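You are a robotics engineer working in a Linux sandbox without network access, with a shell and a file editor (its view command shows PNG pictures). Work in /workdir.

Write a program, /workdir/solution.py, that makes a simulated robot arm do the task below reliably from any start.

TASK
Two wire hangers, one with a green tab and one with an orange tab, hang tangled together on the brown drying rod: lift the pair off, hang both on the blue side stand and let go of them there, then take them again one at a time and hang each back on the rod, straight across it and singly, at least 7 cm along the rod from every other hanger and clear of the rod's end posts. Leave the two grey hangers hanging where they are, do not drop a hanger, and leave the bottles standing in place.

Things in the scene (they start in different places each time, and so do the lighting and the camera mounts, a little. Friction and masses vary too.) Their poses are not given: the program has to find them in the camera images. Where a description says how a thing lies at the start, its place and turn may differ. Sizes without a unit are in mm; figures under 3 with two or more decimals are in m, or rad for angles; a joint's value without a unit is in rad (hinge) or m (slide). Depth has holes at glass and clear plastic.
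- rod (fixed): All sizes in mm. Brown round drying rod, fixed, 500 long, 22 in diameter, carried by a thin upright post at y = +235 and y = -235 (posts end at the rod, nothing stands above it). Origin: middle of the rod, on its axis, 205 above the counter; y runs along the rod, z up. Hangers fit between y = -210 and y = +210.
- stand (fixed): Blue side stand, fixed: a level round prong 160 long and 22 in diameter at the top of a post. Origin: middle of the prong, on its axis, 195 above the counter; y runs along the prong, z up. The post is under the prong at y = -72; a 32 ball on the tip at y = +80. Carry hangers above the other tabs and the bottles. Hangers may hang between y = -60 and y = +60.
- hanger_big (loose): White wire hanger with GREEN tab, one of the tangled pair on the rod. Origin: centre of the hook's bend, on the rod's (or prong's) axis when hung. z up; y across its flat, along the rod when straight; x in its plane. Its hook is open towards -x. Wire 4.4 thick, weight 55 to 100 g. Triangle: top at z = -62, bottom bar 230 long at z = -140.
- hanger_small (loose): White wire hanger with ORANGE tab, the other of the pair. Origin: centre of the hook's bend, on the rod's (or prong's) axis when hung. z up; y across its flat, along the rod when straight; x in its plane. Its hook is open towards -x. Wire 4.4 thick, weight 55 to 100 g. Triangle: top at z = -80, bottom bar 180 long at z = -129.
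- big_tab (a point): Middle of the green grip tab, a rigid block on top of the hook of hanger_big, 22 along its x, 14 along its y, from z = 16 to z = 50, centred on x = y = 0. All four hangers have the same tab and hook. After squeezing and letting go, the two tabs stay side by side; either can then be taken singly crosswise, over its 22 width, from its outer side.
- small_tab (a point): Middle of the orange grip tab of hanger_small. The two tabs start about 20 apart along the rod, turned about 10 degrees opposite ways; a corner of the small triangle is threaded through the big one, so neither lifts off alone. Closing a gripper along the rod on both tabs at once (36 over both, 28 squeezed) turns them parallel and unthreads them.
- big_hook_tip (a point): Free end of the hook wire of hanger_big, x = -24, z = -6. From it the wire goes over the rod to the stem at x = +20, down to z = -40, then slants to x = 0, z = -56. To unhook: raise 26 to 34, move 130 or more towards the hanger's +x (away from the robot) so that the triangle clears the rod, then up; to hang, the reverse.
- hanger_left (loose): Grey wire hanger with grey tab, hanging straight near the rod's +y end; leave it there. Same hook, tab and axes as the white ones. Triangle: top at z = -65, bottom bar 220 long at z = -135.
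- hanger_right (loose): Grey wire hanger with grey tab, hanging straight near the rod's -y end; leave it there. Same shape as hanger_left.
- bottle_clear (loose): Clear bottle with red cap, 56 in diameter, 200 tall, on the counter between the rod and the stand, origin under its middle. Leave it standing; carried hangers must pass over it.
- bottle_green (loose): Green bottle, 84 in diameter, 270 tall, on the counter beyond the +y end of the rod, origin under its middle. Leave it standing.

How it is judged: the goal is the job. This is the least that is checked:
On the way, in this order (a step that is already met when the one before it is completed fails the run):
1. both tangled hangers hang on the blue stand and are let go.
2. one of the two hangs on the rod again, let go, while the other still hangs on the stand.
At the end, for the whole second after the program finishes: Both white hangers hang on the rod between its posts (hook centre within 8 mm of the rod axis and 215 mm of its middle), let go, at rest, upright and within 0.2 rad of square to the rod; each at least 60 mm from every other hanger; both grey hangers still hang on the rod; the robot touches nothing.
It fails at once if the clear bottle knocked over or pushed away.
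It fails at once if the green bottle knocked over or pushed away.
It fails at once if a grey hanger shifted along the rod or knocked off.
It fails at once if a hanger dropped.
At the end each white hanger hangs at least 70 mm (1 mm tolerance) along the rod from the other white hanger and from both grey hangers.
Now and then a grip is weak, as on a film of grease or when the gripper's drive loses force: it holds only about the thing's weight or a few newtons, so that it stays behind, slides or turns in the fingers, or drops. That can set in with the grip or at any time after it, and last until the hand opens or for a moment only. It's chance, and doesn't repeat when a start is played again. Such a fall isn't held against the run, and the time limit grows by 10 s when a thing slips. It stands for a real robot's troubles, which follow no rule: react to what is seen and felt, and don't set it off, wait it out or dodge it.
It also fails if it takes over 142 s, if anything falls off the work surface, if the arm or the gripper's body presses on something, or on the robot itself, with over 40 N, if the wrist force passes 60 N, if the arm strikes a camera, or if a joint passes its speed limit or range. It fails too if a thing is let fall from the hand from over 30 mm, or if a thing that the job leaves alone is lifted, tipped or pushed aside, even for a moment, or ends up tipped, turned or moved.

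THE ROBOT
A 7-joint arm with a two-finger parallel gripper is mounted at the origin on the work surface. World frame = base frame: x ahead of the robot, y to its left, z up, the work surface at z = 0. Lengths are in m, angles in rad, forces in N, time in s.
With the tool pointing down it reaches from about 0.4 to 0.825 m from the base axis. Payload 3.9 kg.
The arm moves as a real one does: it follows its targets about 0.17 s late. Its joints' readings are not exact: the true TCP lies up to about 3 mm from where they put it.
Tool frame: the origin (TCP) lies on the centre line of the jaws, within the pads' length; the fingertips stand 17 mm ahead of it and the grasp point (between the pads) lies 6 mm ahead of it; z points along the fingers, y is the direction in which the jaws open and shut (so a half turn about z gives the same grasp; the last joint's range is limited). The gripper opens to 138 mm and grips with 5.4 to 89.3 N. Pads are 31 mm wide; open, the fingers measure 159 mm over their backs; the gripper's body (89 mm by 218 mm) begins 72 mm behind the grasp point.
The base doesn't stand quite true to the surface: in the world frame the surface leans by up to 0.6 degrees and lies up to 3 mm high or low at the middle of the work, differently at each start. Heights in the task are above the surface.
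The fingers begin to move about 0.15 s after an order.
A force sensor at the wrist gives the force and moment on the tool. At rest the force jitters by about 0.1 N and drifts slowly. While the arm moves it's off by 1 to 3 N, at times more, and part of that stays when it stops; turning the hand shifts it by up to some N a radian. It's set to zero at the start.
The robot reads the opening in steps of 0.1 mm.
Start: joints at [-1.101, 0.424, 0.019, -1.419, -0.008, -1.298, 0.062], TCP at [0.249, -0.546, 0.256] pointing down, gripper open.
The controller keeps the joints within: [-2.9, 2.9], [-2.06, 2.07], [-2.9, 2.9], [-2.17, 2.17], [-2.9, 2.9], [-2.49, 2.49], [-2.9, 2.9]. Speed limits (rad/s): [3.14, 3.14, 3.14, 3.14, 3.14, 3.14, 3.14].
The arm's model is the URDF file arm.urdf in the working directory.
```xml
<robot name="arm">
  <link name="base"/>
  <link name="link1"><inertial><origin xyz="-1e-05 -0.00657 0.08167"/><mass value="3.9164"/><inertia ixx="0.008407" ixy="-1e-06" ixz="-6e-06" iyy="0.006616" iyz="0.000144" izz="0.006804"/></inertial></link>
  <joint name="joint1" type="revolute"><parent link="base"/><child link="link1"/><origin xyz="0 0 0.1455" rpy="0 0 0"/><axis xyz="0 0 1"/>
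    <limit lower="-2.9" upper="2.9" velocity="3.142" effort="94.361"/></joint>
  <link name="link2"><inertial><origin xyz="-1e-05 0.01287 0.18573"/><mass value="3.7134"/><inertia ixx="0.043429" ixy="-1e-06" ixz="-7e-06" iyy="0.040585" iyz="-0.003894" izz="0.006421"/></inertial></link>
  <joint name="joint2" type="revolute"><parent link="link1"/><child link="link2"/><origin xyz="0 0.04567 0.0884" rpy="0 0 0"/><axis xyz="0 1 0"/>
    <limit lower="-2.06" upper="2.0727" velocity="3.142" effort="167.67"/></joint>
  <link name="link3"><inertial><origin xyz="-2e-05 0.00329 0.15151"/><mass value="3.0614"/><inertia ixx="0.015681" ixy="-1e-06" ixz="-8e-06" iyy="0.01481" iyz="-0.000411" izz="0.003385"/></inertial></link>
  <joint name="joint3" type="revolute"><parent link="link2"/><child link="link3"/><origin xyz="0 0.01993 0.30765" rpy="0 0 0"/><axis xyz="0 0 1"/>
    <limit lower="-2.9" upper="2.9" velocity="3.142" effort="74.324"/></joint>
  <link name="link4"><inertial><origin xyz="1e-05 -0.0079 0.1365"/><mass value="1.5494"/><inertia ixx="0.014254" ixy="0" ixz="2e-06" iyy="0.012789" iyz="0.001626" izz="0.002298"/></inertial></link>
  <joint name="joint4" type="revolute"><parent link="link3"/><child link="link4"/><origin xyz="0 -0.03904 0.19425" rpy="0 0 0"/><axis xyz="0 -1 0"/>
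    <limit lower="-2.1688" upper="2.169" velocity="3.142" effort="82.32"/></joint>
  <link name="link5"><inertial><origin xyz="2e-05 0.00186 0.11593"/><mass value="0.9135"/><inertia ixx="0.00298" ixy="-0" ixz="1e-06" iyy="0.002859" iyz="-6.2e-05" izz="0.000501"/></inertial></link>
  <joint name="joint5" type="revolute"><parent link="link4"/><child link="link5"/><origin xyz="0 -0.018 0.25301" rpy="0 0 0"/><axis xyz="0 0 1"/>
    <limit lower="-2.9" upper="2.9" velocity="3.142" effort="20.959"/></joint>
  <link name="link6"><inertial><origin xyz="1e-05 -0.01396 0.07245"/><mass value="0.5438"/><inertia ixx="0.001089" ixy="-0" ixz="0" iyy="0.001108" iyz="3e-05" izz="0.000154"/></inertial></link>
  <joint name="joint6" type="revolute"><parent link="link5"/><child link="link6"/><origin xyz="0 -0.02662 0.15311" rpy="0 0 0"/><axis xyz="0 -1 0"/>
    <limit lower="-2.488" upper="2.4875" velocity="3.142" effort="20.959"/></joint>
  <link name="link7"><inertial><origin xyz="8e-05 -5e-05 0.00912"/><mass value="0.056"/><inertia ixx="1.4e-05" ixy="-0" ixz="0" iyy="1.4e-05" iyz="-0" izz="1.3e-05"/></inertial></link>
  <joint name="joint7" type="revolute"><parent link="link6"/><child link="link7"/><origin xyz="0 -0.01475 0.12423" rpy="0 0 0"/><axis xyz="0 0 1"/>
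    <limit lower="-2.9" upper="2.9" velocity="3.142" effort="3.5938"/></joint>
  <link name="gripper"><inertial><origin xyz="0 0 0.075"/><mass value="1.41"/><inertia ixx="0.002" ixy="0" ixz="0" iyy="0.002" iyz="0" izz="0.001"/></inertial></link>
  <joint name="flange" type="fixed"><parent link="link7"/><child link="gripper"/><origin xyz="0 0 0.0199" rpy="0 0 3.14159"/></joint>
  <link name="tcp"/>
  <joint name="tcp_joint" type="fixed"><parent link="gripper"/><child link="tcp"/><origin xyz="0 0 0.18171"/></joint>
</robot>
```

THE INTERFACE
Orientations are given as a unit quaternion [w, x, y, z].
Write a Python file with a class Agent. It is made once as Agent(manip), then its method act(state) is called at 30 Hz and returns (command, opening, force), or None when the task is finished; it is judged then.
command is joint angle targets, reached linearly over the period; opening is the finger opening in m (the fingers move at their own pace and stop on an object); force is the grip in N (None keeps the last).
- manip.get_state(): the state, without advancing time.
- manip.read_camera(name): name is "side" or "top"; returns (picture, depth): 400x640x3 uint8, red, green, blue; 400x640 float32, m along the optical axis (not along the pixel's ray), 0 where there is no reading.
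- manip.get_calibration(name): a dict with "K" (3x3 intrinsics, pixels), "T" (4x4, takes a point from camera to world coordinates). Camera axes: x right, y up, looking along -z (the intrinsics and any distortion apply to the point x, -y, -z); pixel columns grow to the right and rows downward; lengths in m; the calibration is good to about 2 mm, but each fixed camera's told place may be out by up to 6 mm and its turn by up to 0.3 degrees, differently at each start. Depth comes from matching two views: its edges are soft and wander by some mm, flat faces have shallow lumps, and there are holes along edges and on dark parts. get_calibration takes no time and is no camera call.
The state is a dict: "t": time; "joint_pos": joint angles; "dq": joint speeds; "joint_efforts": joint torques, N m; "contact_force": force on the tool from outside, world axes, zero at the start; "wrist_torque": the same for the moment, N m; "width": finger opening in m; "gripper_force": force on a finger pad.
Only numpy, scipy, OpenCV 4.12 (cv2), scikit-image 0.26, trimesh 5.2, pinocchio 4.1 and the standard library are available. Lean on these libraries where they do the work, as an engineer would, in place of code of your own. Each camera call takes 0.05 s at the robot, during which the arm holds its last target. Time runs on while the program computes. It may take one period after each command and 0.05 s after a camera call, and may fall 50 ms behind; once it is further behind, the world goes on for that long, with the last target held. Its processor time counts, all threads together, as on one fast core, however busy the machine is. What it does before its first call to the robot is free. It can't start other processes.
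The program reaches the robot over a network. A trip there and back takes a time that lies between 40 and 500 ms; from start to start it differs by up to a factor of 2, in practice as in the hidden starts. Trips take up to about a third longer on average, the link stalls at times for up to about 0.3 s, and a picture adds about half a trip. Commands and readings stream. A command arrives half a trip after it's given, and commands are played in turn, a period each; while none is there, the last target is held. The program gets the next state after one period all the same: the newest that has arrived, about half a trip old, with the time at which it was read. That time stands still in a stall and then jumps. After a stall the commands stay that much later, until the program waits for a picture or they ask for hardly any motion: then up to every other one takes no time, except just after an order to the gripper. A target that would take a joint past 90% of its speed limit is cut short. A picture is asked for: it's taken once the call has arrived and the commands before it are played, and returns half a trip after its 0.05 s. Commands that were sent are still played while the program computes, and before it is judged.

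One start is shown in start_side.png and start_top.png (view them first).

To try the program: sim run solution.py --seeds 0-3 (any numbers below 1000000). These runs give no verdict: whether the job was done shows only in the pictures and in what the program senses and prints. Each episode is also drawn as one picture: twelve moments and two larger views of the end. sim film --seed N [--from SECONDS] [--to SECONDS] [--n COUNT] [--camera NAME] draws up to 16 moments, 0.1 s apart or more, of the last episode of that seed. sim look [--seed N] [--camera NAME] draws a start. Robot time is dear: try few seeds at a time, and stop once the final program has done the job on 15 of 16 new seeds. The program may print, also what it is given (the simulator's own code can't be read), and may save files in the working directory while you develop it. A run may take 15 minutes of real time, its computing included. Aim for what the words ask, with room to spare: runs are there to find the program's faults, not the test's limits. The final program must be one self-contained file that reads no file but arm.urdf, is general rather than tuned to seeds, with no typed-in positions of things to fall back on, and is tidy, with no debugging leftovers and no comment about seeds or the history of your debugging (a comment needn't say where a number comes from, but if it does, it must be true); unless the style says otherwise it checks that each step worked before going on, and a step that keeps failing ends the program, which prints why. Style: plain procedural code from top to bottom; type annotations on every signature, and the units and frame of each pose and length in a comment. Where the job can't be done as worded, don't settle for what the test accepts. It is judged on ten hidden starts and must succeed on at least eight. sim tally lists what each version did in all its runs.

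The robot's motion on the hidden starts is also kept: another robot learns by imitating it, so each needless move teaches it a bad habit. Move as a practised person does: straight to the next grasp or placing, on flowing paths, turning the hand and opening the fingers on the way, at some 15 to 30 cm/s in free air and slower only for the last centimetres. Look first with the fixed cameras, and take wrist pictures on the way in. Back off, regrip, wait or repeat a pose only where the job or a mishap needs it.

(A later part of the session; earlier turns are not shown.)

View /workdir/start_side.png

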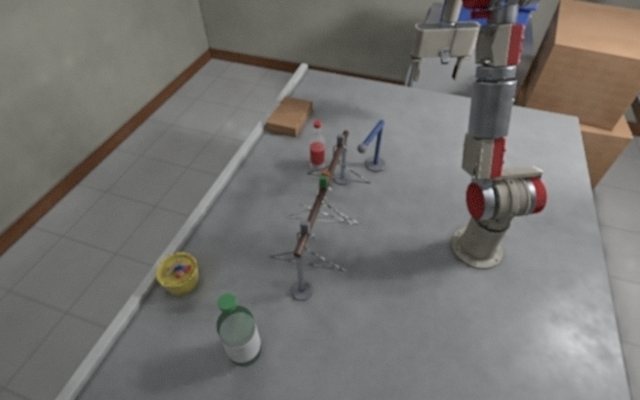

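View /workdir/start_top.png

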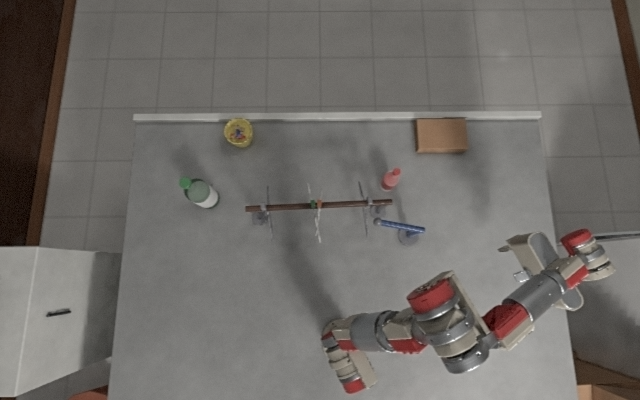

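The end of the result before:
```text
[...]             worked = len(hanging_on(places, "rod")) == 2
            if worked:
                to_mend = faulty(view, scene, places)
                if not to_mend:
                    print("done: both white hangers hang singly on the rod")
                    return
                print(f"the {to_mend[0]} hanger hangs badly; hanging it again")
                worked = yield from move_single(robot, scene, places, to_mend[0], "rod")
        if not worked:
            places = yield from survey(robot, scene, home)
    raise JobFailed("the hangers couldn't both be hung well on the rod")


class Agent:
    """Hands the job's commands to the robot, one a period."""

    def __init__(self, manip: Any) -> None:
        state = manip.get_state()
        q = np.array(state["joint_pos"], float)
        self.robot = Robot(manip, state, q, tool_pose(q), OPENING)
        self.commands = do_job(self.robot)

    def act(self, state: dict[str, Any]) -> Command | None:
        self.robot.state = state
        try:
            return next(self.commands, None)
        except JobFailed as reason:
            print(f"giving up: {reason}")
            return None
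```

```bash
cd /workdir && md5sum solution.py && sim run solution.py --seeds 4000-4007 2>&1 | tail -80
```

```bash
cd /workdir && sed -n 318,635p solution.py
```

```text
4e6ac1e4a2bbf70b6afc9d6dcfe2fdc8  solution.py
seed 4000: ran (40.95 s, 0.29 s of it while the program computed)
  peaks (forces smoothed over 0.04 s; joint_speed as a share of its limit): {'wrist_N': 4.99, 'joint_speed': 0.4}
  printed:
    done: both white hangers hang singly on the rod
seed 4001: ran (42.23 s, 0.3 s of it while the program computed)
  peaks (forces smoothed over 0.04 s; joint_speed as a share of its limit): {'wrist_N': 4.68, 'joint_speed': 0.36}
  printed:
    done: both white hangers hang singly on the rod
seed 4002: ran (41.32 s, 0.34 s of it while the program computed)
  peaks (forces smoothed over 0.04 s; joint_speed as a share of its limit): {'wrist_N': 6.19, 'joint_speed': 0.37}
  printed:
    done: both white hangers hang singly on the rod
seed 4003: ran (52.4 s, 0.29 s of it while the program computed)
  peaks (forces smoothed over 0.04 s; joint_speed as a share of its limit): {'wrist_N': 5.71, 'joint_speed': 0.36}
  printed:
    the grip feels weak (5 N); setting the load back
    the hanger has moved in the fingers; aiming anew
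    done: both white hangers hang singly on the rod
seed 4004: ran (39.85 s, 0.13 s of it while the program computed)
  peaks (forces smoothed over 0.04 s; joint_speed as a share of its limit): {'wrist_N': 5.75, 'joint_speed': 0.39}
  printed:
    the hanger has moved in the fingers; aiming anew
    done: both white hangers hang singly on the rod
seed 4005: ran (40.09 s, 0.27 s of it while the program computed)
  peaks (forces smoothed over 0.04 s; joint_speed as a share of its limit): {'wrist_N': 5.12, 'joint_speed': 0.35}
  printed:
    done: both white hangers hang singly on the rod
seed 4006: ran (38.82 s, 0.27 s of it while the program computed)
  peaks (forces smoothed over 0.04 s; joint_speed as a share of its limit): {'wrist_N': 3.94, 'joint_speed': 0.46}
  printed:
    the grip feels weak (2 N); setting the load back
    done: both white hangers hang singly on the rod
seed 4007: ran (40.45 s, 0.28 s of it while the program computed)
  peaks (forces smoothed over 0.04 s; joint_speed as a share of its limit): {'wrist_N': 7.2, 'joint_speed': 0.38}
  printed:
    the grip feels weak (4 N); setting the load back
    done: both white hangers hang singly on the rod
seed 4000 drawn, picture: /workdir/pics/film_99_4000.png
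seed 4001 drawn, picture: /workdir/pics/film_99_4001.png
seed 4002 drawn, picture: /workdir/pics/film_99_4002.png
seed 4003 drawn, picture: /workdir/pics/film_99_4003.png
seed 4004 drawn, picture: /workdir/pics/film_99_4004.png
seed 4005 drawn, picture: /workdir/pics/film_99_4005.png
seed 4006 drawn, picture: /workdir/pics/film_99_4006.png
seed 4007 drawn, picture: /workdir/pics/film_99_4007.png
8 run
```

```text
        column = np.array([[(*centre, 0.02), (*centre, 0.3)]])
        return np.maximum(flange, draw_rods(view.camera, column, COLUMN_RADIUS, np.c_[u, v]))

    centre = fit_silhouette(draw, np.minimum(beige, np.percentile(beige, 65)), np.zeros(2))
    return np.r_[centre, FOOT_TOP]


def adjust_cameras(views: list[View]) -> tuple[list[pin.SE3], np.ndarray]:
    """Corrections (world) to the told top and side camera poses, and the counter's plane.

    They make the views agree on the counter and the rod, and put the robot's foot at the origin.
    """
    eyes = [view.camera.pose.translation for view in views]
    corners = np.array([(x, y, 0.0) for x in (0.3, 0.7) for y in (-0.4, 0.4)])  # m, world
    grounds, rod_ends = [], []                                                  # m, world
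    for view in views:
        counter = find_counter(view)
        grounds.append(np.c_[corners[:, :2], counter_level(counter, corners)])
        rod = bar_pose(counter, find_bar(view, counter, "rod"), ROD_HEIGHT)
        rod_ends.append(apply(rod, [(0, -0.2, 0), (0, 0.2, 0)]))
    foot = find_foot(views[1])
    # unknowns: each camera's shift (m) and turn (rad), then the counter's plane
    spread = np.r_[np.tile(np.repeat([0.0035, 0.002], 3), 2), 0.006, 0.006, 0.0018]

    def corrections(unknowns: np.ndarray) -> list[pin.SE3]:
        return [frame(*(eye + error[:3]), *error[3:]) * frame(*-eye)
                for eye, error in zip(eyes, unknowns[:12].reshape(2, 6))]

    def misfit(unknowns: np.ndarray) -> np.ndarray:
        top, side = corrections(unknowns)
        ground = np.r_[apply(top, grounds[0]), apply(side, grounds[1])]
        rod_gap = apply(top, rod_ends[0]) - apply(side, rod_ends[1])
        eye = apply(side, eyes[1])
        foot_gap = at_height(eye, apply(side, foot) - eye, FOOT_TOP)
        return np.r_[unknowns / spread,
                     (ground[:, 2] - counter_level(unknowns[12:], ground)) / 0.002,
                     (rod_gap[:, :2] / [0.002, 0.005]).ravel(),
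                     foot_gap[:2] / [0.001, 0.002]]

    unknowns = optimize.least_squares(misfit, np.zeros(15), x_scale=spread).x
    return corrections(unknowns), unknowns[12:]


def tab_zone(view: View, bar: pin.SE3, length: float) -> tuple[np.ndarray, np.ndarray]:
    """The pixels (rows, columns) as high as a tab over a bar (world pose; length in m)."""
    line = apply(bar, [[(0, -length / 2, TAB_MIDDLE), (0, length / 2, TAB_MIDDLE)]])
    v, u = np.nonzero(near_lines(view.camera, line, 9))
    x, _, z = apply(bar.inverse(), view.points[v, u]).T
    inside = (np.abs(x) < 0.025) & (z > 0.020) & (z < TAB_TOP + 0.015)
    return v[inside], u[inside]


def tab_votes(view: View, scene: Scene, name: str, bar: str) -> tuple[np.ndarray, np.ndarray]:
    """Bar y (m) of the tab-high pixels over a bar, and how strongly each has a tab's colour."""
    v, u = tab_zone(view, scene.bars[bar], ROD_LENGTH if bar == "rod" else PRONG_LENGTH)
    colour = view.colour[v, u]
    red, green, blue = colour.T
    if name == "green":
        votes = 3 * np.minimum(tint(colour, 1) - 0.03, green - red)
    else:  # stronger than the brown rod, and yellower than the red bottle
        votes = np.minimum(tint(colour, 0) - 0.06, 4 * (green - blue))
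    return apply(scene.bars[bar].inverse(), view.points[v, u])[votes > 0, 1], votes[votes > 0]


def is_seen_at(view: View, scene: Scene, name: str, place: Place) -> bool:
    """Whether a white hanger's tab shows within 25 mm of a place."""
    y, votes = tab_votes(view, scene, name, place.bar)
    return bool(votes[np.abs(y - place.y) < 0.025].sum() > 0.2)


def find_hung(view: View, scene: Scene) -> dict[str, Place]:
    """The places of the white hangers whose tabs show clearly on the rod or the stand."""
    places = {}
    for name in TRIANGLES:
        best = 0.45
        for bar in scene.bars:
            y, votes = tab_votes(view, scene, name, bar)
            together = np.abs(y[:, None] - y) < 0.015
            totals = together @ votes
            if totals.max(initial=0.0) > best:
                best, tab = totals.max(), together[totals.argmax()]
                places[name] = Place(bar, float(np.average(y[tab], weights=votes[tab])))
    return places


def find_greys(views: list[View], rod: pin.SE3) -> tuple[float, float]:
    """Rod y (m) of the two grey tabs, lower first; rod is its world pose."""
    y = []
    for view in views:
        v, u = tab_zone(view, rod, ROD_LENGTH)
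        grey = np.ptp(view.colour[v, u], axis=1) < 0.05
        y.extend(apply(rod.inverse(), view.points[v, u][grey])[:, 1])
    low, high = [a for a in y if a < -0.11], [a for a in y if a > 0.11]
    if min(len(low), len(high)) < 6:
        raise JobFailed("a grey hanger isn't seen near each end of the rod")
    return float(np.median(low)), float(np.median(high))


def find_bottle(view: View, counter: np.ndarray) -> np.ndarray:
    """The clear bottle's red cap (m, world)."""
    red = (tint(view.colour, 0) > 0.12) & (view.colour[..., 1] - view.colour[..., 2] < 0.025)
    labels, count = ndimage.label(red & between_heights(view, counter, 0.17, 0.215))
    if count == 0:
        raise JobFailed("the clear bottle isn't seen")
    return np.median(view.points[labels == np.bincount(labels[labels > 0]).argmax()], axis=0)


def find_scene(manip: Any) -> tuple[Scene, dict[str, Place]]:
    """Look with both cameras, and locate the fixed things and the two white hangers."""
    told = []
    for name in ("top", "side"):
        calibration = manip.get_calibration(name)
        pose = pin.SE3(np.array(calibration["T"], float))
        told.append(look(manip, make_camera(name, np.array(calibration["K"]), pose)))
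    corrections, counter = adjust_cameras(told)
    top, side = [make_view(make_camera(view.camera.name, view.camera.K, fix * view.camera.pose),
                           view.picture, view.depth) for view, fix in zip(told, corrections)]
    bars = {"rod": bar_pose(counter, find_bar(top, counter, "rod"), ROD_HEIGHT),
            "stand": bar_pose(counter, find_bar(top, counter, "stand"), PRONG_HEIGHT)}
    scene = Scene(top.camera, side.camera, counter, bars, find_greys([top, side], bars["rod"]),
                  find_bottle(top, counter), wire_map(side))
    places = find_hung(side, scene) | find_hung(top, scene)
    if len(places) < 2:
        raise JobFailed("the green and the orange tab aren't both seen")
    return scene, places


def find_slip(view: View, scene: Scene, pose: pin.SE3, loads: list[np.ndarray]) -> pin.SE3:
    """How a held hanger has moved in the fingers: its pose in the frame it should have (world).

    loads are the wire points (m, hanger frame) of what the hand may be holding. Moves too small
    to tell from the picture's errors are left out: the hook has room for them.
    """
    wires = np.maximum(wire_map(view) - scene.backdrop, 0)
    pivot = frame(z=TAB_MIDDLE)
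    turns = [pivot * frame(pitch=a) * pivot.inverse() for a in np.linspace(-0.3, 0.3, 17)]
    shifts = np.mgrid[-0.008:0.013:0.004, 0:1, -0.034:0.011:0.002].reshape(3, -1).T
    matches = [match_wires(view.camera, wires, pose, load, turns, shifts) for load in loads]
    moved, score = matches[int(np.argmax([score for _, score in matches]))]
    pitch = pin.rpy.matrixToRpy(moved.rotation)[1]
    slide = apply(moved, pivot.translation)[2] - TAB_MIDDLE  # m, hanger z
    if score < 0.25:
        return frame()
    return (frame(z=slide if slide < -0.009 else 0.0) * pivot
            * frame(pitch=pitch if abs(pitch) > 0.1 else 0.0) * pivot.inverse())


def match_hung(view: View, scene: Scene, name: str, place: Place) -> tuple[float, float]:
    """How far a hung hanger seems shifted along its bar from a place (m), and turned from square (rad)."""
    turns = [frame(yaw=a) for a in np.linspace(-0.4, 0.4, 17)]
    shifts = np.mgrid[-0.004:0.005:0.004, -0.014:0.015:0.002, 0:1].reshape(3, -1).T
    moved, _ = match_wires(view.camera, wire_map(view), hung_pose(scene, place),
                           wire_points(name), turns, shifts)
    return float(moved.translation[1]), float(pin.rpy.matrixToRpy(moved.rotation)[2])


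def has_moved(before: View, after: View, scene: Scene, places: dict[str, Place]) -> bool:
    """Whether the wires of the hung hangers differ between two pictures of one camera."""
    mask = np.zeros(after.depth.shape, bool)
    for name, place in places.items():
        mask |= near_lines(after.camera, apply(hung_pose(scene, place), [wire_points(name)]), 4)
    change = (after.picture.astype(np.float32) - before.picture).mean(axis=2)
    fine = cv2.GaussianBlur(change, (0, 0), 0.7) - cv2.GaussianBlur(change, (0, 0), 4.0)
    noise = 1.48 * np.median(np.abs(fine[mask]))
    return bool((np.abs(fine[mask]) > 5 * noise).sum() > 5)


# ---------------------------------------------------------------- choosing places

def room_on_stand(scene: Scene, place: Place) -> float:
    """Gap (m) between the way on and off a place on the stand and what stands beside it."""
    rod_end = [(0.0, y, 0.0) for y in np.arange(-ROD_LENGTH / 2, scene.greys[0], 0.01)]  # m, rod frame
    grey = [(x, scene.greys[0], 0.0) for x in (-0.11, 0.11)]                             # m, rod frame
    post = apply(scene.bars["stand"], (0.0, -0.072, 0.0))                                # m, world
    obstacles = np.vstack([post, scene.bottle, apply(scene.bars["rod"], rod_end + grey)])
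    radii = np.pad([BAR_RADIUS, BOTTLE_RADIUS], (0, len(obstacles) - 2))
    x, y, _ = apply(hung_pose(scene, place).inverse(), obstacles).T
    half = TRIANGLES["green"][1]
    return float((np.hypot(x - np.clip(x, -half, CLEAR[0] + half), y) - radii).min())


def is_tight(scene: Scene, place: Place) -> bool:
    """Whether there is little room beside the way to a place."""
    return place.bar == "stand" and room_on_stand(scene, place) < 0.028


def stand_slot(scene: Scene, taken: list[float]) -> Place:
    """The roomiest place on the stand, away from taken ones (m, stand y); turned only if tight."""
    best, best_score = Place("stand", 0.0), -np.inf
    for yaws in ((0.0,), (-0.08, 0.08), (-0.15, 0.15)):
        for place in (Place("stand", y, yaw) for yaw in yaws for y in np.linspace(-0.042, 0.042, 43)):
            room = min(room_on_stand(scene, place), 0.05, *[abs(place.y - y) / 2 for y in taken])
            score = room - 0.1 * abs(place.y)
            if score > best_score:
                best, best_score = place, score
        if not is_tight(scene, best):
            break
    return best


def rod_slot(scene: Scene, taken: list[float]) -> Place:
    """A place a third of the way between the grey hangers, away from a taken one (m, rod y)."""
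    slots = np.linspace(scene.greys[1], scene.greys[0], 4)[1:3]
    return Place("rod", float(slots[np.argmax(np.abs(slots - taken[0])) if taken else 0]))


def hanging_on(places: dict[str, Place], bar: str, besides: str = "") -> list[str]:
    """The names of the white hangers on a bar, from +y to -y."""
    found = sorted((-place.y, name) for name, place in places.items() if place.bar == bar)
    return [name for _, name in found if name != besides]


def side_by_side(places: dict[str, Place], bar: str) -> bool:
    """Whether both white hangers are on this bar, too close to grip one squarely."""
    return len(hanging_on(places, bar)) == 2 and abs(places["green"].y - places["orange"].y) < CROWDED


def faulty(view: View, scene: Scene, places: dict[str, Place]) -> list[str]:
    """The white hangers on the rod that are askew or too near another hanger."""
    names = []
    for name in hanging_on(places, "rod"):
        others = [places[other].y for other in hanging_on(places, "rod", besides=name)]
        y = places[name].y
        gap = min(y - scene.greys[0], scene.greys[1] - y, *[abs(y - other) for other in others])  # m
        _, twist = match_hung(view, scene, name, places[name])
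        if gap < 0.075 or abs(twist) > 0.16:
            names.append(name)
    return names


# ---------------------------------------------------------------- moving

def tool_pose(q: np.ndarray) -> pin.SE3:
    """World pose of the tool for joint angles (rad)."""
    pin.framesForwardKinematics(MODEL, DATA, np.asarray(q, float))
    return DATA.oMf[TCP].copy()


def solve_joints(goal: pin.SE3, q: np.ndarray) -> np.ndarray:
    """Joint angles (rad) near q for a tool pose (world), with the elbow drawn upright."""
    for _ in range(3):
        error = pin.log6(tool_pose(q).actInv(goal)).vector
        jacobian = pin.computeFrameJacobian(MODEL, DATA, q, TCP)
        inverse = jacobian.T @ np.linalg.inv(jacobian @ jacobian.T + 1e-5 * np.eye(6))
        upright = -0.02 * q[2] * np.eye(7)[2]
        q = q + inverse @ (error - jacobian @ upright) + upright
    return q


def plan_path(start: pin.SE3, waypoints: list[Waypoint]) -> list[pin.SE3]:
    """Tool poses (world), one a period, from rest to rest along a spline that rounds the corners."""
    controls = np.array([np.r_[pose.translation, pin.log3(pose.rotation @ start.rotation.T), speed]
                         for pose, speed in [(start, waypoints[0][1]), *waypoints]])
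    degree = min(2, len(waypoints))
    knots = np.pad(np.linspace(0, 1, len(controls) - degree + 1), degree, mode="edge")
    curve = interpolate.BSpline(knots, controls, degree)(np.linspace(0, 1, 300))
    steps = np.diff(curve, axis=0)
    times = np.r_[0, np.cumsum(np.maximum(np.linalg.norm(steps[:, :3], axis=1) / curve[1:, 6],
                                          np.linalg.norm(steps[:, 3:6], axis=1) / TURN_SPEED))]
    ticks = np.arange(-5, times[-1] * RATE + 6) / RATE
    timed = np.column_stack([np.interp(ticks, times, column) for column in curve.T[:6]])
    smooth = ndimage.convolve1d(timed, np.hanning(13) / np.hanning(13).sum(), axis=0, mode="nearest")
    return [pin.SE3(pin.exp3(row[3:]) @ start.rotation, row[:3]) for row in smooth]


def wait(robot: Robot, seconds: float) -> Generator[Command, None, None]:
    """Hold the last target, for one period at least."""
    for _ in range(max(1, round(seconds * RATE))):
        yield robot.q, robot.opening, GRIP_FORCE


def step_to(robot: Robot, pose: pin.SE3) -> Generator[Command, None, None]:
    """Command a nearby tool pose (world) for one period."""
    q = solve_joints(pose, robot.q)
    if (np.abs(q - robot.q).max() > 2.6 / RATE or np.any(q < MODEL.lowerPositionLimit + 0.02)
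            or np.any(q > MODEL.upperPositionLimit - 0.02)):
        raise JobFailed(f"the arm can't follow its path at {pose.translation.round(3)}")
    robot.q, robot.pose = q, pose
    yield robot.q, robot.opening, GRIP_FORCE


def hand_is_empty(robot: Robot) -> bool:
    """Whether the fingers have closed on nothing."""
    return robot.state["width"] < TAB_THICKNESS / 2


def holds_both(robot: Robot) -> bool:
    """Whether the fingers are too far apart for one tab held by its flats."""
    return robot.state["width"] > 1.5 * TAB_THICKNESS


def grip_is_weak(robot: Robot) -> bool:
    """Whether the pads press with much less than the usual force."""
    return robot.state["gripper_force"] < GRIP_FORCE * 0.6


def move(robot: Robot, waypoints: list[Waypoint],
         must_stop: Callable[[Robot], bool] | None = None) -> Generator[Command, None, bool]:
    """Follow waypoints; brake along the path and return False if must_stop says so."""
    path = plan_path(robot.pose, waypoints)
    for tick, pose in enumerate(path):
        speed = np.linalg.norm(pose.translation - robot.pose.translation) * RATE  # m/s
        yield from step_to(robot, pose)
        if must_stop and must_stop(robot):
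            slowing = np.linspace(1.0, 0.0, 3 + int(speed / 0.04))[1:]
            for later in np.minimum(tick + np.cumsum(slowing), len(path) - 1.001):
                before, after = path[int(later)], path[int(later) + 1]
                yield from step_to(robot, pin.SE3.Interpolate(before, after, later % 1))
            return False
    return True


def raised(pose: pin.SE3, lift: float) -> pin.SE3:
    """A pose (world) moved straight up by lift (m)."""
    return frame(z=lift) * pose


def reach(robot: Robot, scene: Scene, goal: pin.SE3) -> Generator[Command, None, None]:
```

```bash
cd /workdir && sim run solution.py --seeds 4008-4015 2>&1 | tail -80; sim tally | tail -20
```

View /workdir/pics/film_99_4003.png

```text
seed 4008: ran (41.43 s, 0.27 s of it while the program computed)
  peaks (forces smoothed over 0.04 s; joint_speed as a share of its limit): {'wrist_N': 3.84, 'joint_speed': 0.4}
  printed:
    done: both white hangers hang singly on the rod
seed 4009: ran (44.2 s, 0.27 s of it while the program computed)
  peaks (forces smoothed over 0.04 s; joint_speed as a share of its limit): {'wrist_N': 6.45, 'joint_speed': 0.56}
  printed:
    the grip feels weak (3 N); setting the load back
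    done: both white hangers hang singly on the rod
seed 4010: ran (36.29 s, 0.32 s of it while the program computed)
  peaks (forces smoothed over 0.04 s; joint_speed as a share of its limit): {'wrist_N': 7.33, 'joint_speed': 0.51}
  printed:
    done: both white hangers hang singly on the rod
seed 4011: ran (42.08 s, 0.28 s of it while the program computed)
  peaks (forces smoothed over 0.04 s; joint_speed as a share of its limit): {'wrist_N': 6.77, 'joint_speed': 0.38}
  printed:
    done: both white hangers hang singly on the rod
seed 4012: ran (37.75 s, 0.19 s of it while the program computed)
  peaks (forces smoothed over 0.04 s; joint_speed as a share of its limit): {'wrist_N': 6.38, 'joint_speed': 0.37}
  printed:
    the hanger has moved in the fingers; aiming anew
    done: both white hangers hang singly on the rod
seed 4013: ran (37.79 s, 0.26 s of it while the program computed)
  peaks (forces smoothed over 0.04 s; joint_speed as a share of its limit): {'wrist_N': 7.08, 'joint_speed': 0.39}
  printed:
    done: both white hangers hang singly on the rod
seed 4014: ran (39.01 s, 0.16 s of it while the program computed)
  peaks (forces smoothed over 0.04 s; joint_speed as a share of its limit): {'wrist_N': 4.23, 'joint_speed': 0.37}
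  printed:
    done: both white hangers hang singly on the rod
seed 4015: ran (38.08 s, 0.22 s of it while the program computed)
  peaks (forces smoothed over 0.04 s; joint_speed as a share of its limit): {'wrist_N': 4.87, 'joint_speed': 0.37}
  printed:
    done: both white hangers hang singly on the rod
seed 4008 drawn, picture: /workdir/pics/film_107_4008.png
seed 4009 drawn, picture: /workdir/pics/film_107_4009.png
seed 4010 drawn, picture: /workdir/pics/film_107_4010.png
seed 4011 drawn, picture: /workdir/pics/film_107_4011.png
seed 4012 drawn, picture: /workdir/pics/film_107_4012.png
seed 4013 drawn, picture: /workdir/pics/film_107_4013.png
seed 4014 drawn, picture: /workdir/pics/film_107_4014.png
seed 4015 drawn, picture: /workdir/pics/film_107_4015.png
8 run
versions 1-1: 8 runs
version 2, v1.py: 1 runs, on seeds 0; peak wrist force 5 N, highest fall 0 mm, largest shift of a thing to be left alone 0 mm
version 3, v2.py: 8 runs, on seeds 1-8; peak wrist force 8 N, highest fall 0 mm, largest shift of a thing to be left alone 0 mm
version 4, dev.py: 10 runs, on seeds 10-19; peak wrist force 9 N, highest fall 4 mm, largest shift of a thing to be left alone 0 mm
version 5, drop.py: 5 runs, on seeds 20-24; peak wrist force 7 N, highest fall 311 mm, largest shift of a thing to be left alone 11 mm
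version 6, dev.py: 5 runs, on seeds 21,118,138,173,175; peak wrist force 7 N, highest fall 7 mm, largest shift of a thing to be left alone 0 mm
version 7, solution.py: 8 runs, on seeds 1000-1007; peak wrist force 9 N, highest fall 10 mm, largest shift of a thing to be left alone 0 mm
version 8, dev.py: 1 runs, on seeds 1000; peak wrist force 6 N, highest fall 1 mm, largest shift of a thing to be left alone 0 mm
version 9, solution.py: 8 runs, on seeds 2000-2007; peak wrist force 8 N, highest fall 1 mm, largest shift of a thing to be left alone 0 mm
version 10, dev.py: 1 runs, on seeds 2002; peak wrist force 5 N, highest fall 0 mm, largest shift of a thing to be left alone 0 mm
version 11, solution.py: 17 runs, on seeds 2002,3000-3015; peak wrist force 7 N, highest fall 7 mm, largest shift of a thing to be left alone 12 mm
version 12, grab2.py: 16 runs, on seeds 3000-3015; peak wrist force 3 N, highest fall 0 mm, largest shift of a thing to be left alone 0 mm
version 13, solution.py as it stands: 19 runs, on seeds 21,138,3001,4000-4015; peak wrist force 17 N, highest fall 6 mm, largest shift of a thing to be left alone 9 mm
```

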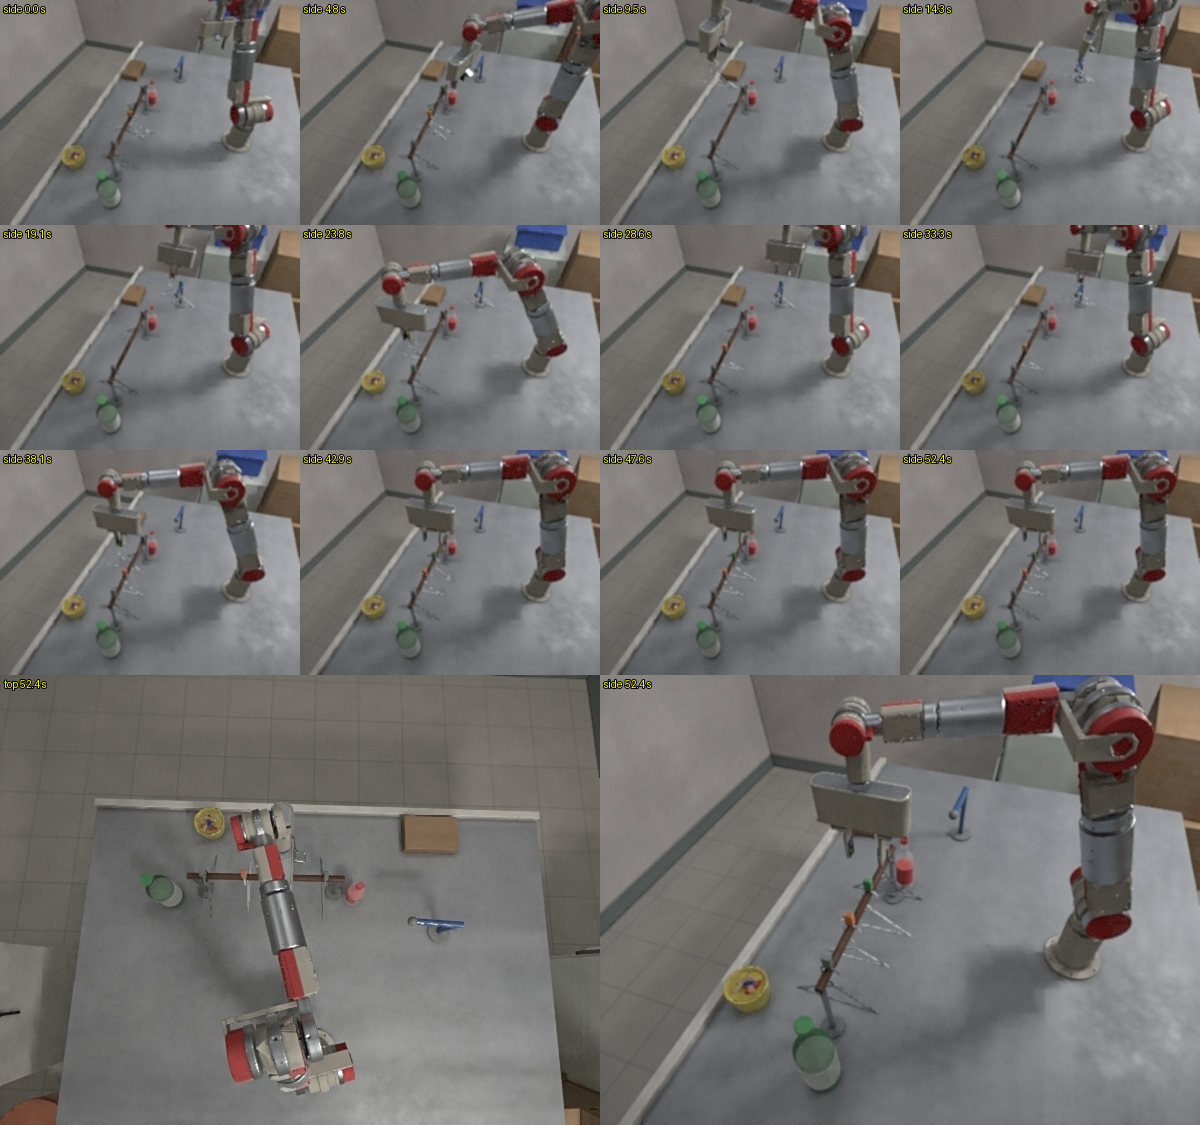

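```bash
cd /workdir && sim tally --help; sim film --help; ls /tmp/scratch /tmp/scratch/data | head -80; cat /tmp/scratch/clr.py; cat /tmp/scratch/devtail.py
```

```bash
cd /workdir && python3 -c "
import cv2,glob,numpy as np
fs=sorted(glob.glob('pics/film_*_40??.png'),key=lambda f:f[-8:])
for k in range(2):
    ims=[]
    for f in fs[8*k:8*k+8]:
        im=cv2.imread(f); t=im[675+90:675+330,60:560].copy(); t=cv2.resize(t,None,fx=1.5,fy=1.5,interpolation=cv2.INTER_CUBIC)
        cv2.putText(t,f[-8:-4],(5,25),0,0.8,(0,255,255),2); ims.append(t)
    cv2.imwrite(f'/tmp/scratch/ends{k}.png',np.vstack([np.hstack(ims[i:i+2]) for i in range(0,8,2)]))
"
```

```text
usage: sim tally [-h] [program]

positional arguments:
  program

options:
  -h, --help  show this help message and exit
usage: sim film [-h] [--seed SEED] [--from START] [--to STOP] [--n N]
                [--camera CAMERA]

options:
  -h, --help       show this help message and exit
  --seed SEED
  --from START
  --to STOP
  --n N
  --camera CAMERA
/tmp/scratch:
a.png
arm.urdf
b.png
b.py
c.py
clr.py
d.py
data
dev.py
devtail.py
drop.py
droptail.py
e.py
film_64_3001.png
g.py
grab.py
k.py
l
l.py
looks
map.txt
n.py
o.txt
off.py
p.py
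p2.py
percep.py
solution.py
sweep.py
t.py
v.py
v1.py
v2.py
w.py
weak.py
z.py

/tmp/scratch/data:
r_2314747.pkl
r_2386100.pkl
r_2426492.pkl
r_2460658.pkl
r_2463754.pkl
r_2501164.pkl
r_2501487.pkl
r_2504676.pkl
r_2512363.pkl
r_2513671.pkl
r_2515986.pkl
r_2516921.pkl
r_2527532.pkl
r_2533299.pkl
r_2542129.pkl
r_2544780.pkl
r_2589015.pkl
r_2589486.pkl
r_2597233.pkl
r_2651843.pkl
r_2658697.pkl
r_2659049.pkl
r_2667995.pkl
r_2721976.pkl
r_2760927.pkl
r_2779650.pkl
r_2836184.pkl
r_2853783.pkl
r_2875552.pkl
r_2882145.pkl
r_g2384023.pkl
r_g2437951.pkl
r_g2473600.pkl
r_g2491909.pkl
r_g2494761.pkl
r_g2587535.pkl
r_g2618612.pkl
r_g2634629.pkl
r_g2644659.pkl
r_g2655640.pkl
r_g2657035.pkl
from c import *
import solution as S
np.set_printoptions(precision=0,suppress=True,linewidth=200)
q0=np.array([-1.101, 0.424, 0.019, -1.419, -0.008, -1.298, 0.062])
real=S.find_scene
scenes=[(l.split(':')[0],*load(l.split()[1])) for l in open(sys.argv[1] if sys.argv[1:] else 'map.txt').read().strip().split('\n')]
S.look=lambda *a:None;S.find_slip=lambda *a:frame();S.match_hung=lambda *a:(0,0);S.has_moved=lambda *a:False;S.is_seen_at=lambda *a:True;S.print=lambda *a:None
def close(r,w):
    r.opening=0;r.state['width']=w;yield from wait(r,.6);return True
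S.close_on=close
cur={};_c=S.carry
def carry(r,sc,grip,*a,**k):
    cur['g']=grip;return (yield from _c(r,sc,grip,*a,**k))
S.carry=carry
W=wire_points('green')
def box(P,c,h): return np.linalg.norm(np.maximum(abs(P-c)-h,0),axis=1).min()
for seed,L,sc,pl in scenes:
    S.find_scene=lambda m:(sc,pl);S.find_hung=lambda *a:pl;cur.clear()
    v=make_view(sc.top,*L['pics'][0][2:4]);gm=between_heights(v,sc.counter,.255,.28)&(tint(v.colour,1)>.05)&(v.points[...,1]>.2);gb=np.median(v.points[gm],0)
    bt=apply(frame(*sc.bottle),[(r*np.cos(a),r*np.sin(a),z) for r,z in((.014,0),(.028,-.06),(.028,-.1),(.028,-.14)) for a in np.arange(0,6.28,.3)])
    gp=apply(frame(*gb),[(r*np.cos(a),r*np.sin(a),z) for r,z in((.02,0),(.042,-.08)) for a in np.arange(0,6.28,.3)])
    gr=np.vstack([apply(sc.bars['rod']*frame(y=g),np.r_[W*[.96,1,.965],[(x,y,.05) for x in(-.011,.011) for y in(-.007,.007)],[(-.026,0,0),(.022,0,0)]]) for g in sc.greys])
    class M:
        def get_state(s):return r.state
    r=Robot(M(),dict(joint_pos=q0,width=.1,gripper_force=30,t=0),q0,tool_pose(q0),.07);best={}
    for i,(q,o,f) in enumerate(do_job(r)):
        r.state['joint_pos']=q;T=r.pose
        for n,P in(('bottle',bt),('green',gp),('grey',gr)):
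            Q=apply(T.inverse(),P);d={'body':box(Q,[0,0,-.12],[.045,.109,.054]),'cam':box(Q,[-.07,0,-.08],[.025,.02,.03]),'fing':box(Q,[0,0,-.025],[.016,.046,.042])}
            if o==0 and 'g' in cur and cur.get('on'): d['load']=np.linalg.norm(apply(T*cur['g'].inverse(),W)[:,None]-P,axis=2).min()
            for k,x in d.items():
                if x<best.get((k,n),(9,))[0]:best[k,n]=(x,i)
        if o>0: cur.pop('g',None)
        cur['on']=True
    b=sorted((round(x*1e3),*k,round(i/30,1)) for k,(x,i) in best.items())[:3]
    print(seed,'rod',sc.bars['rod'].translation[:2]*1e3,'stand',sc.bars['stand'].translation[:2]*1e3,'bot',apply(sc.bars['stand'].inverse(),sc.bottle)*1e3,'greys',np.array(sc.greys)*1e3,(round(stand_slot(sc,[]).y*1e3),stand_slot(sc,[]).yaw,round(room_on_stand(sc,stand_slot(sc,[]))*1e3)),b[:2])

import pickle,os
np.set_printoptions(precision=1,suppress=True,linewidth=200)
LOG=dict(pics=[],log=[])
_look,_mw,_fs,_close,_hung=look,match_wires,find_scene,close_on,find_hung
def look(manip,cam):
    v=_look(manip,cam);LOG['pics'].append(('',cam.name,v.picture,v.depth,manip.get_state()));return v
def match_wires(*a):
    r=_mw(*a);print('  match',(apply(r[0],[0,0,.033])-[0,0,.033])*1e3,np.degrees(pin.rpy.matrixToRpy(r[0].rotation)),round(r[1],2));return r
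def find_scene(m):
    sc,pl=_fs(m)
    for n in('top','side'):LOG[n+'_cal']=m.get_calibration(n)
    print('rod',sc.bars['rod'].translation*1e3,'stand',sc.bars['stand'].translation*1e3,{k:round(p.y*1e3) for k,p in pl.items()},np.array(sc.greys)*1e3,'bottle',apply(sc.bars['stand'].inverse(),sc.bottle)*1e3,'slot',round(stand_slot(sc,[])*1e3),'room',round(room_on_stand(sc,stand_slot(sc,[]))*1e3))
    return sc,pl
def close_on(r,w):
    ok=yield from _close(r,w)
    print('  grip t=%.1f'%r.state['t'],round(r.state['width']*1e3,1),'err',(tool_pose(r.state['joint_pos']).translation-r.pose.translation)*1e3);return ok
_faulty=faulty
def faulty(v,sc,pl):
    print('  end',{k:round(p.y*1e3) for k,p in pl.items()},'pictures',len(LOG['pics']));return _faulty(v,sc,pl)
_A=Agent
class Agent(_A):
    def act(s,st):
        r=super().act(st)
        if r is None:
            n='data/r_%d.pkl'%int(LOG['top_cal']['T'][0][3]*1e7)
            w=[(round(l[1]['t'],1),round(l[1]['gripper_force'],1)) for a,l in zip(LOG['log'],LOG['log'][1:]) if a[1]['gripper_force']>20 and l[1]['gripper_force']<=20 and l[1]['width']<=a[1]['width']+1e-4]
            print(n,'min force',min([l[1]['gripper_force'] for l in LOG['log'] if l[1]['gripper_force']>2]));pickle.dump(LOG,open(n,'wb'))
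        else: LOG['log'].append(('',st,r[0].copy(),r[1]))
        return r
```

View /tmp/scratch/ends0.png

View /tmp/scratch/ends1.png

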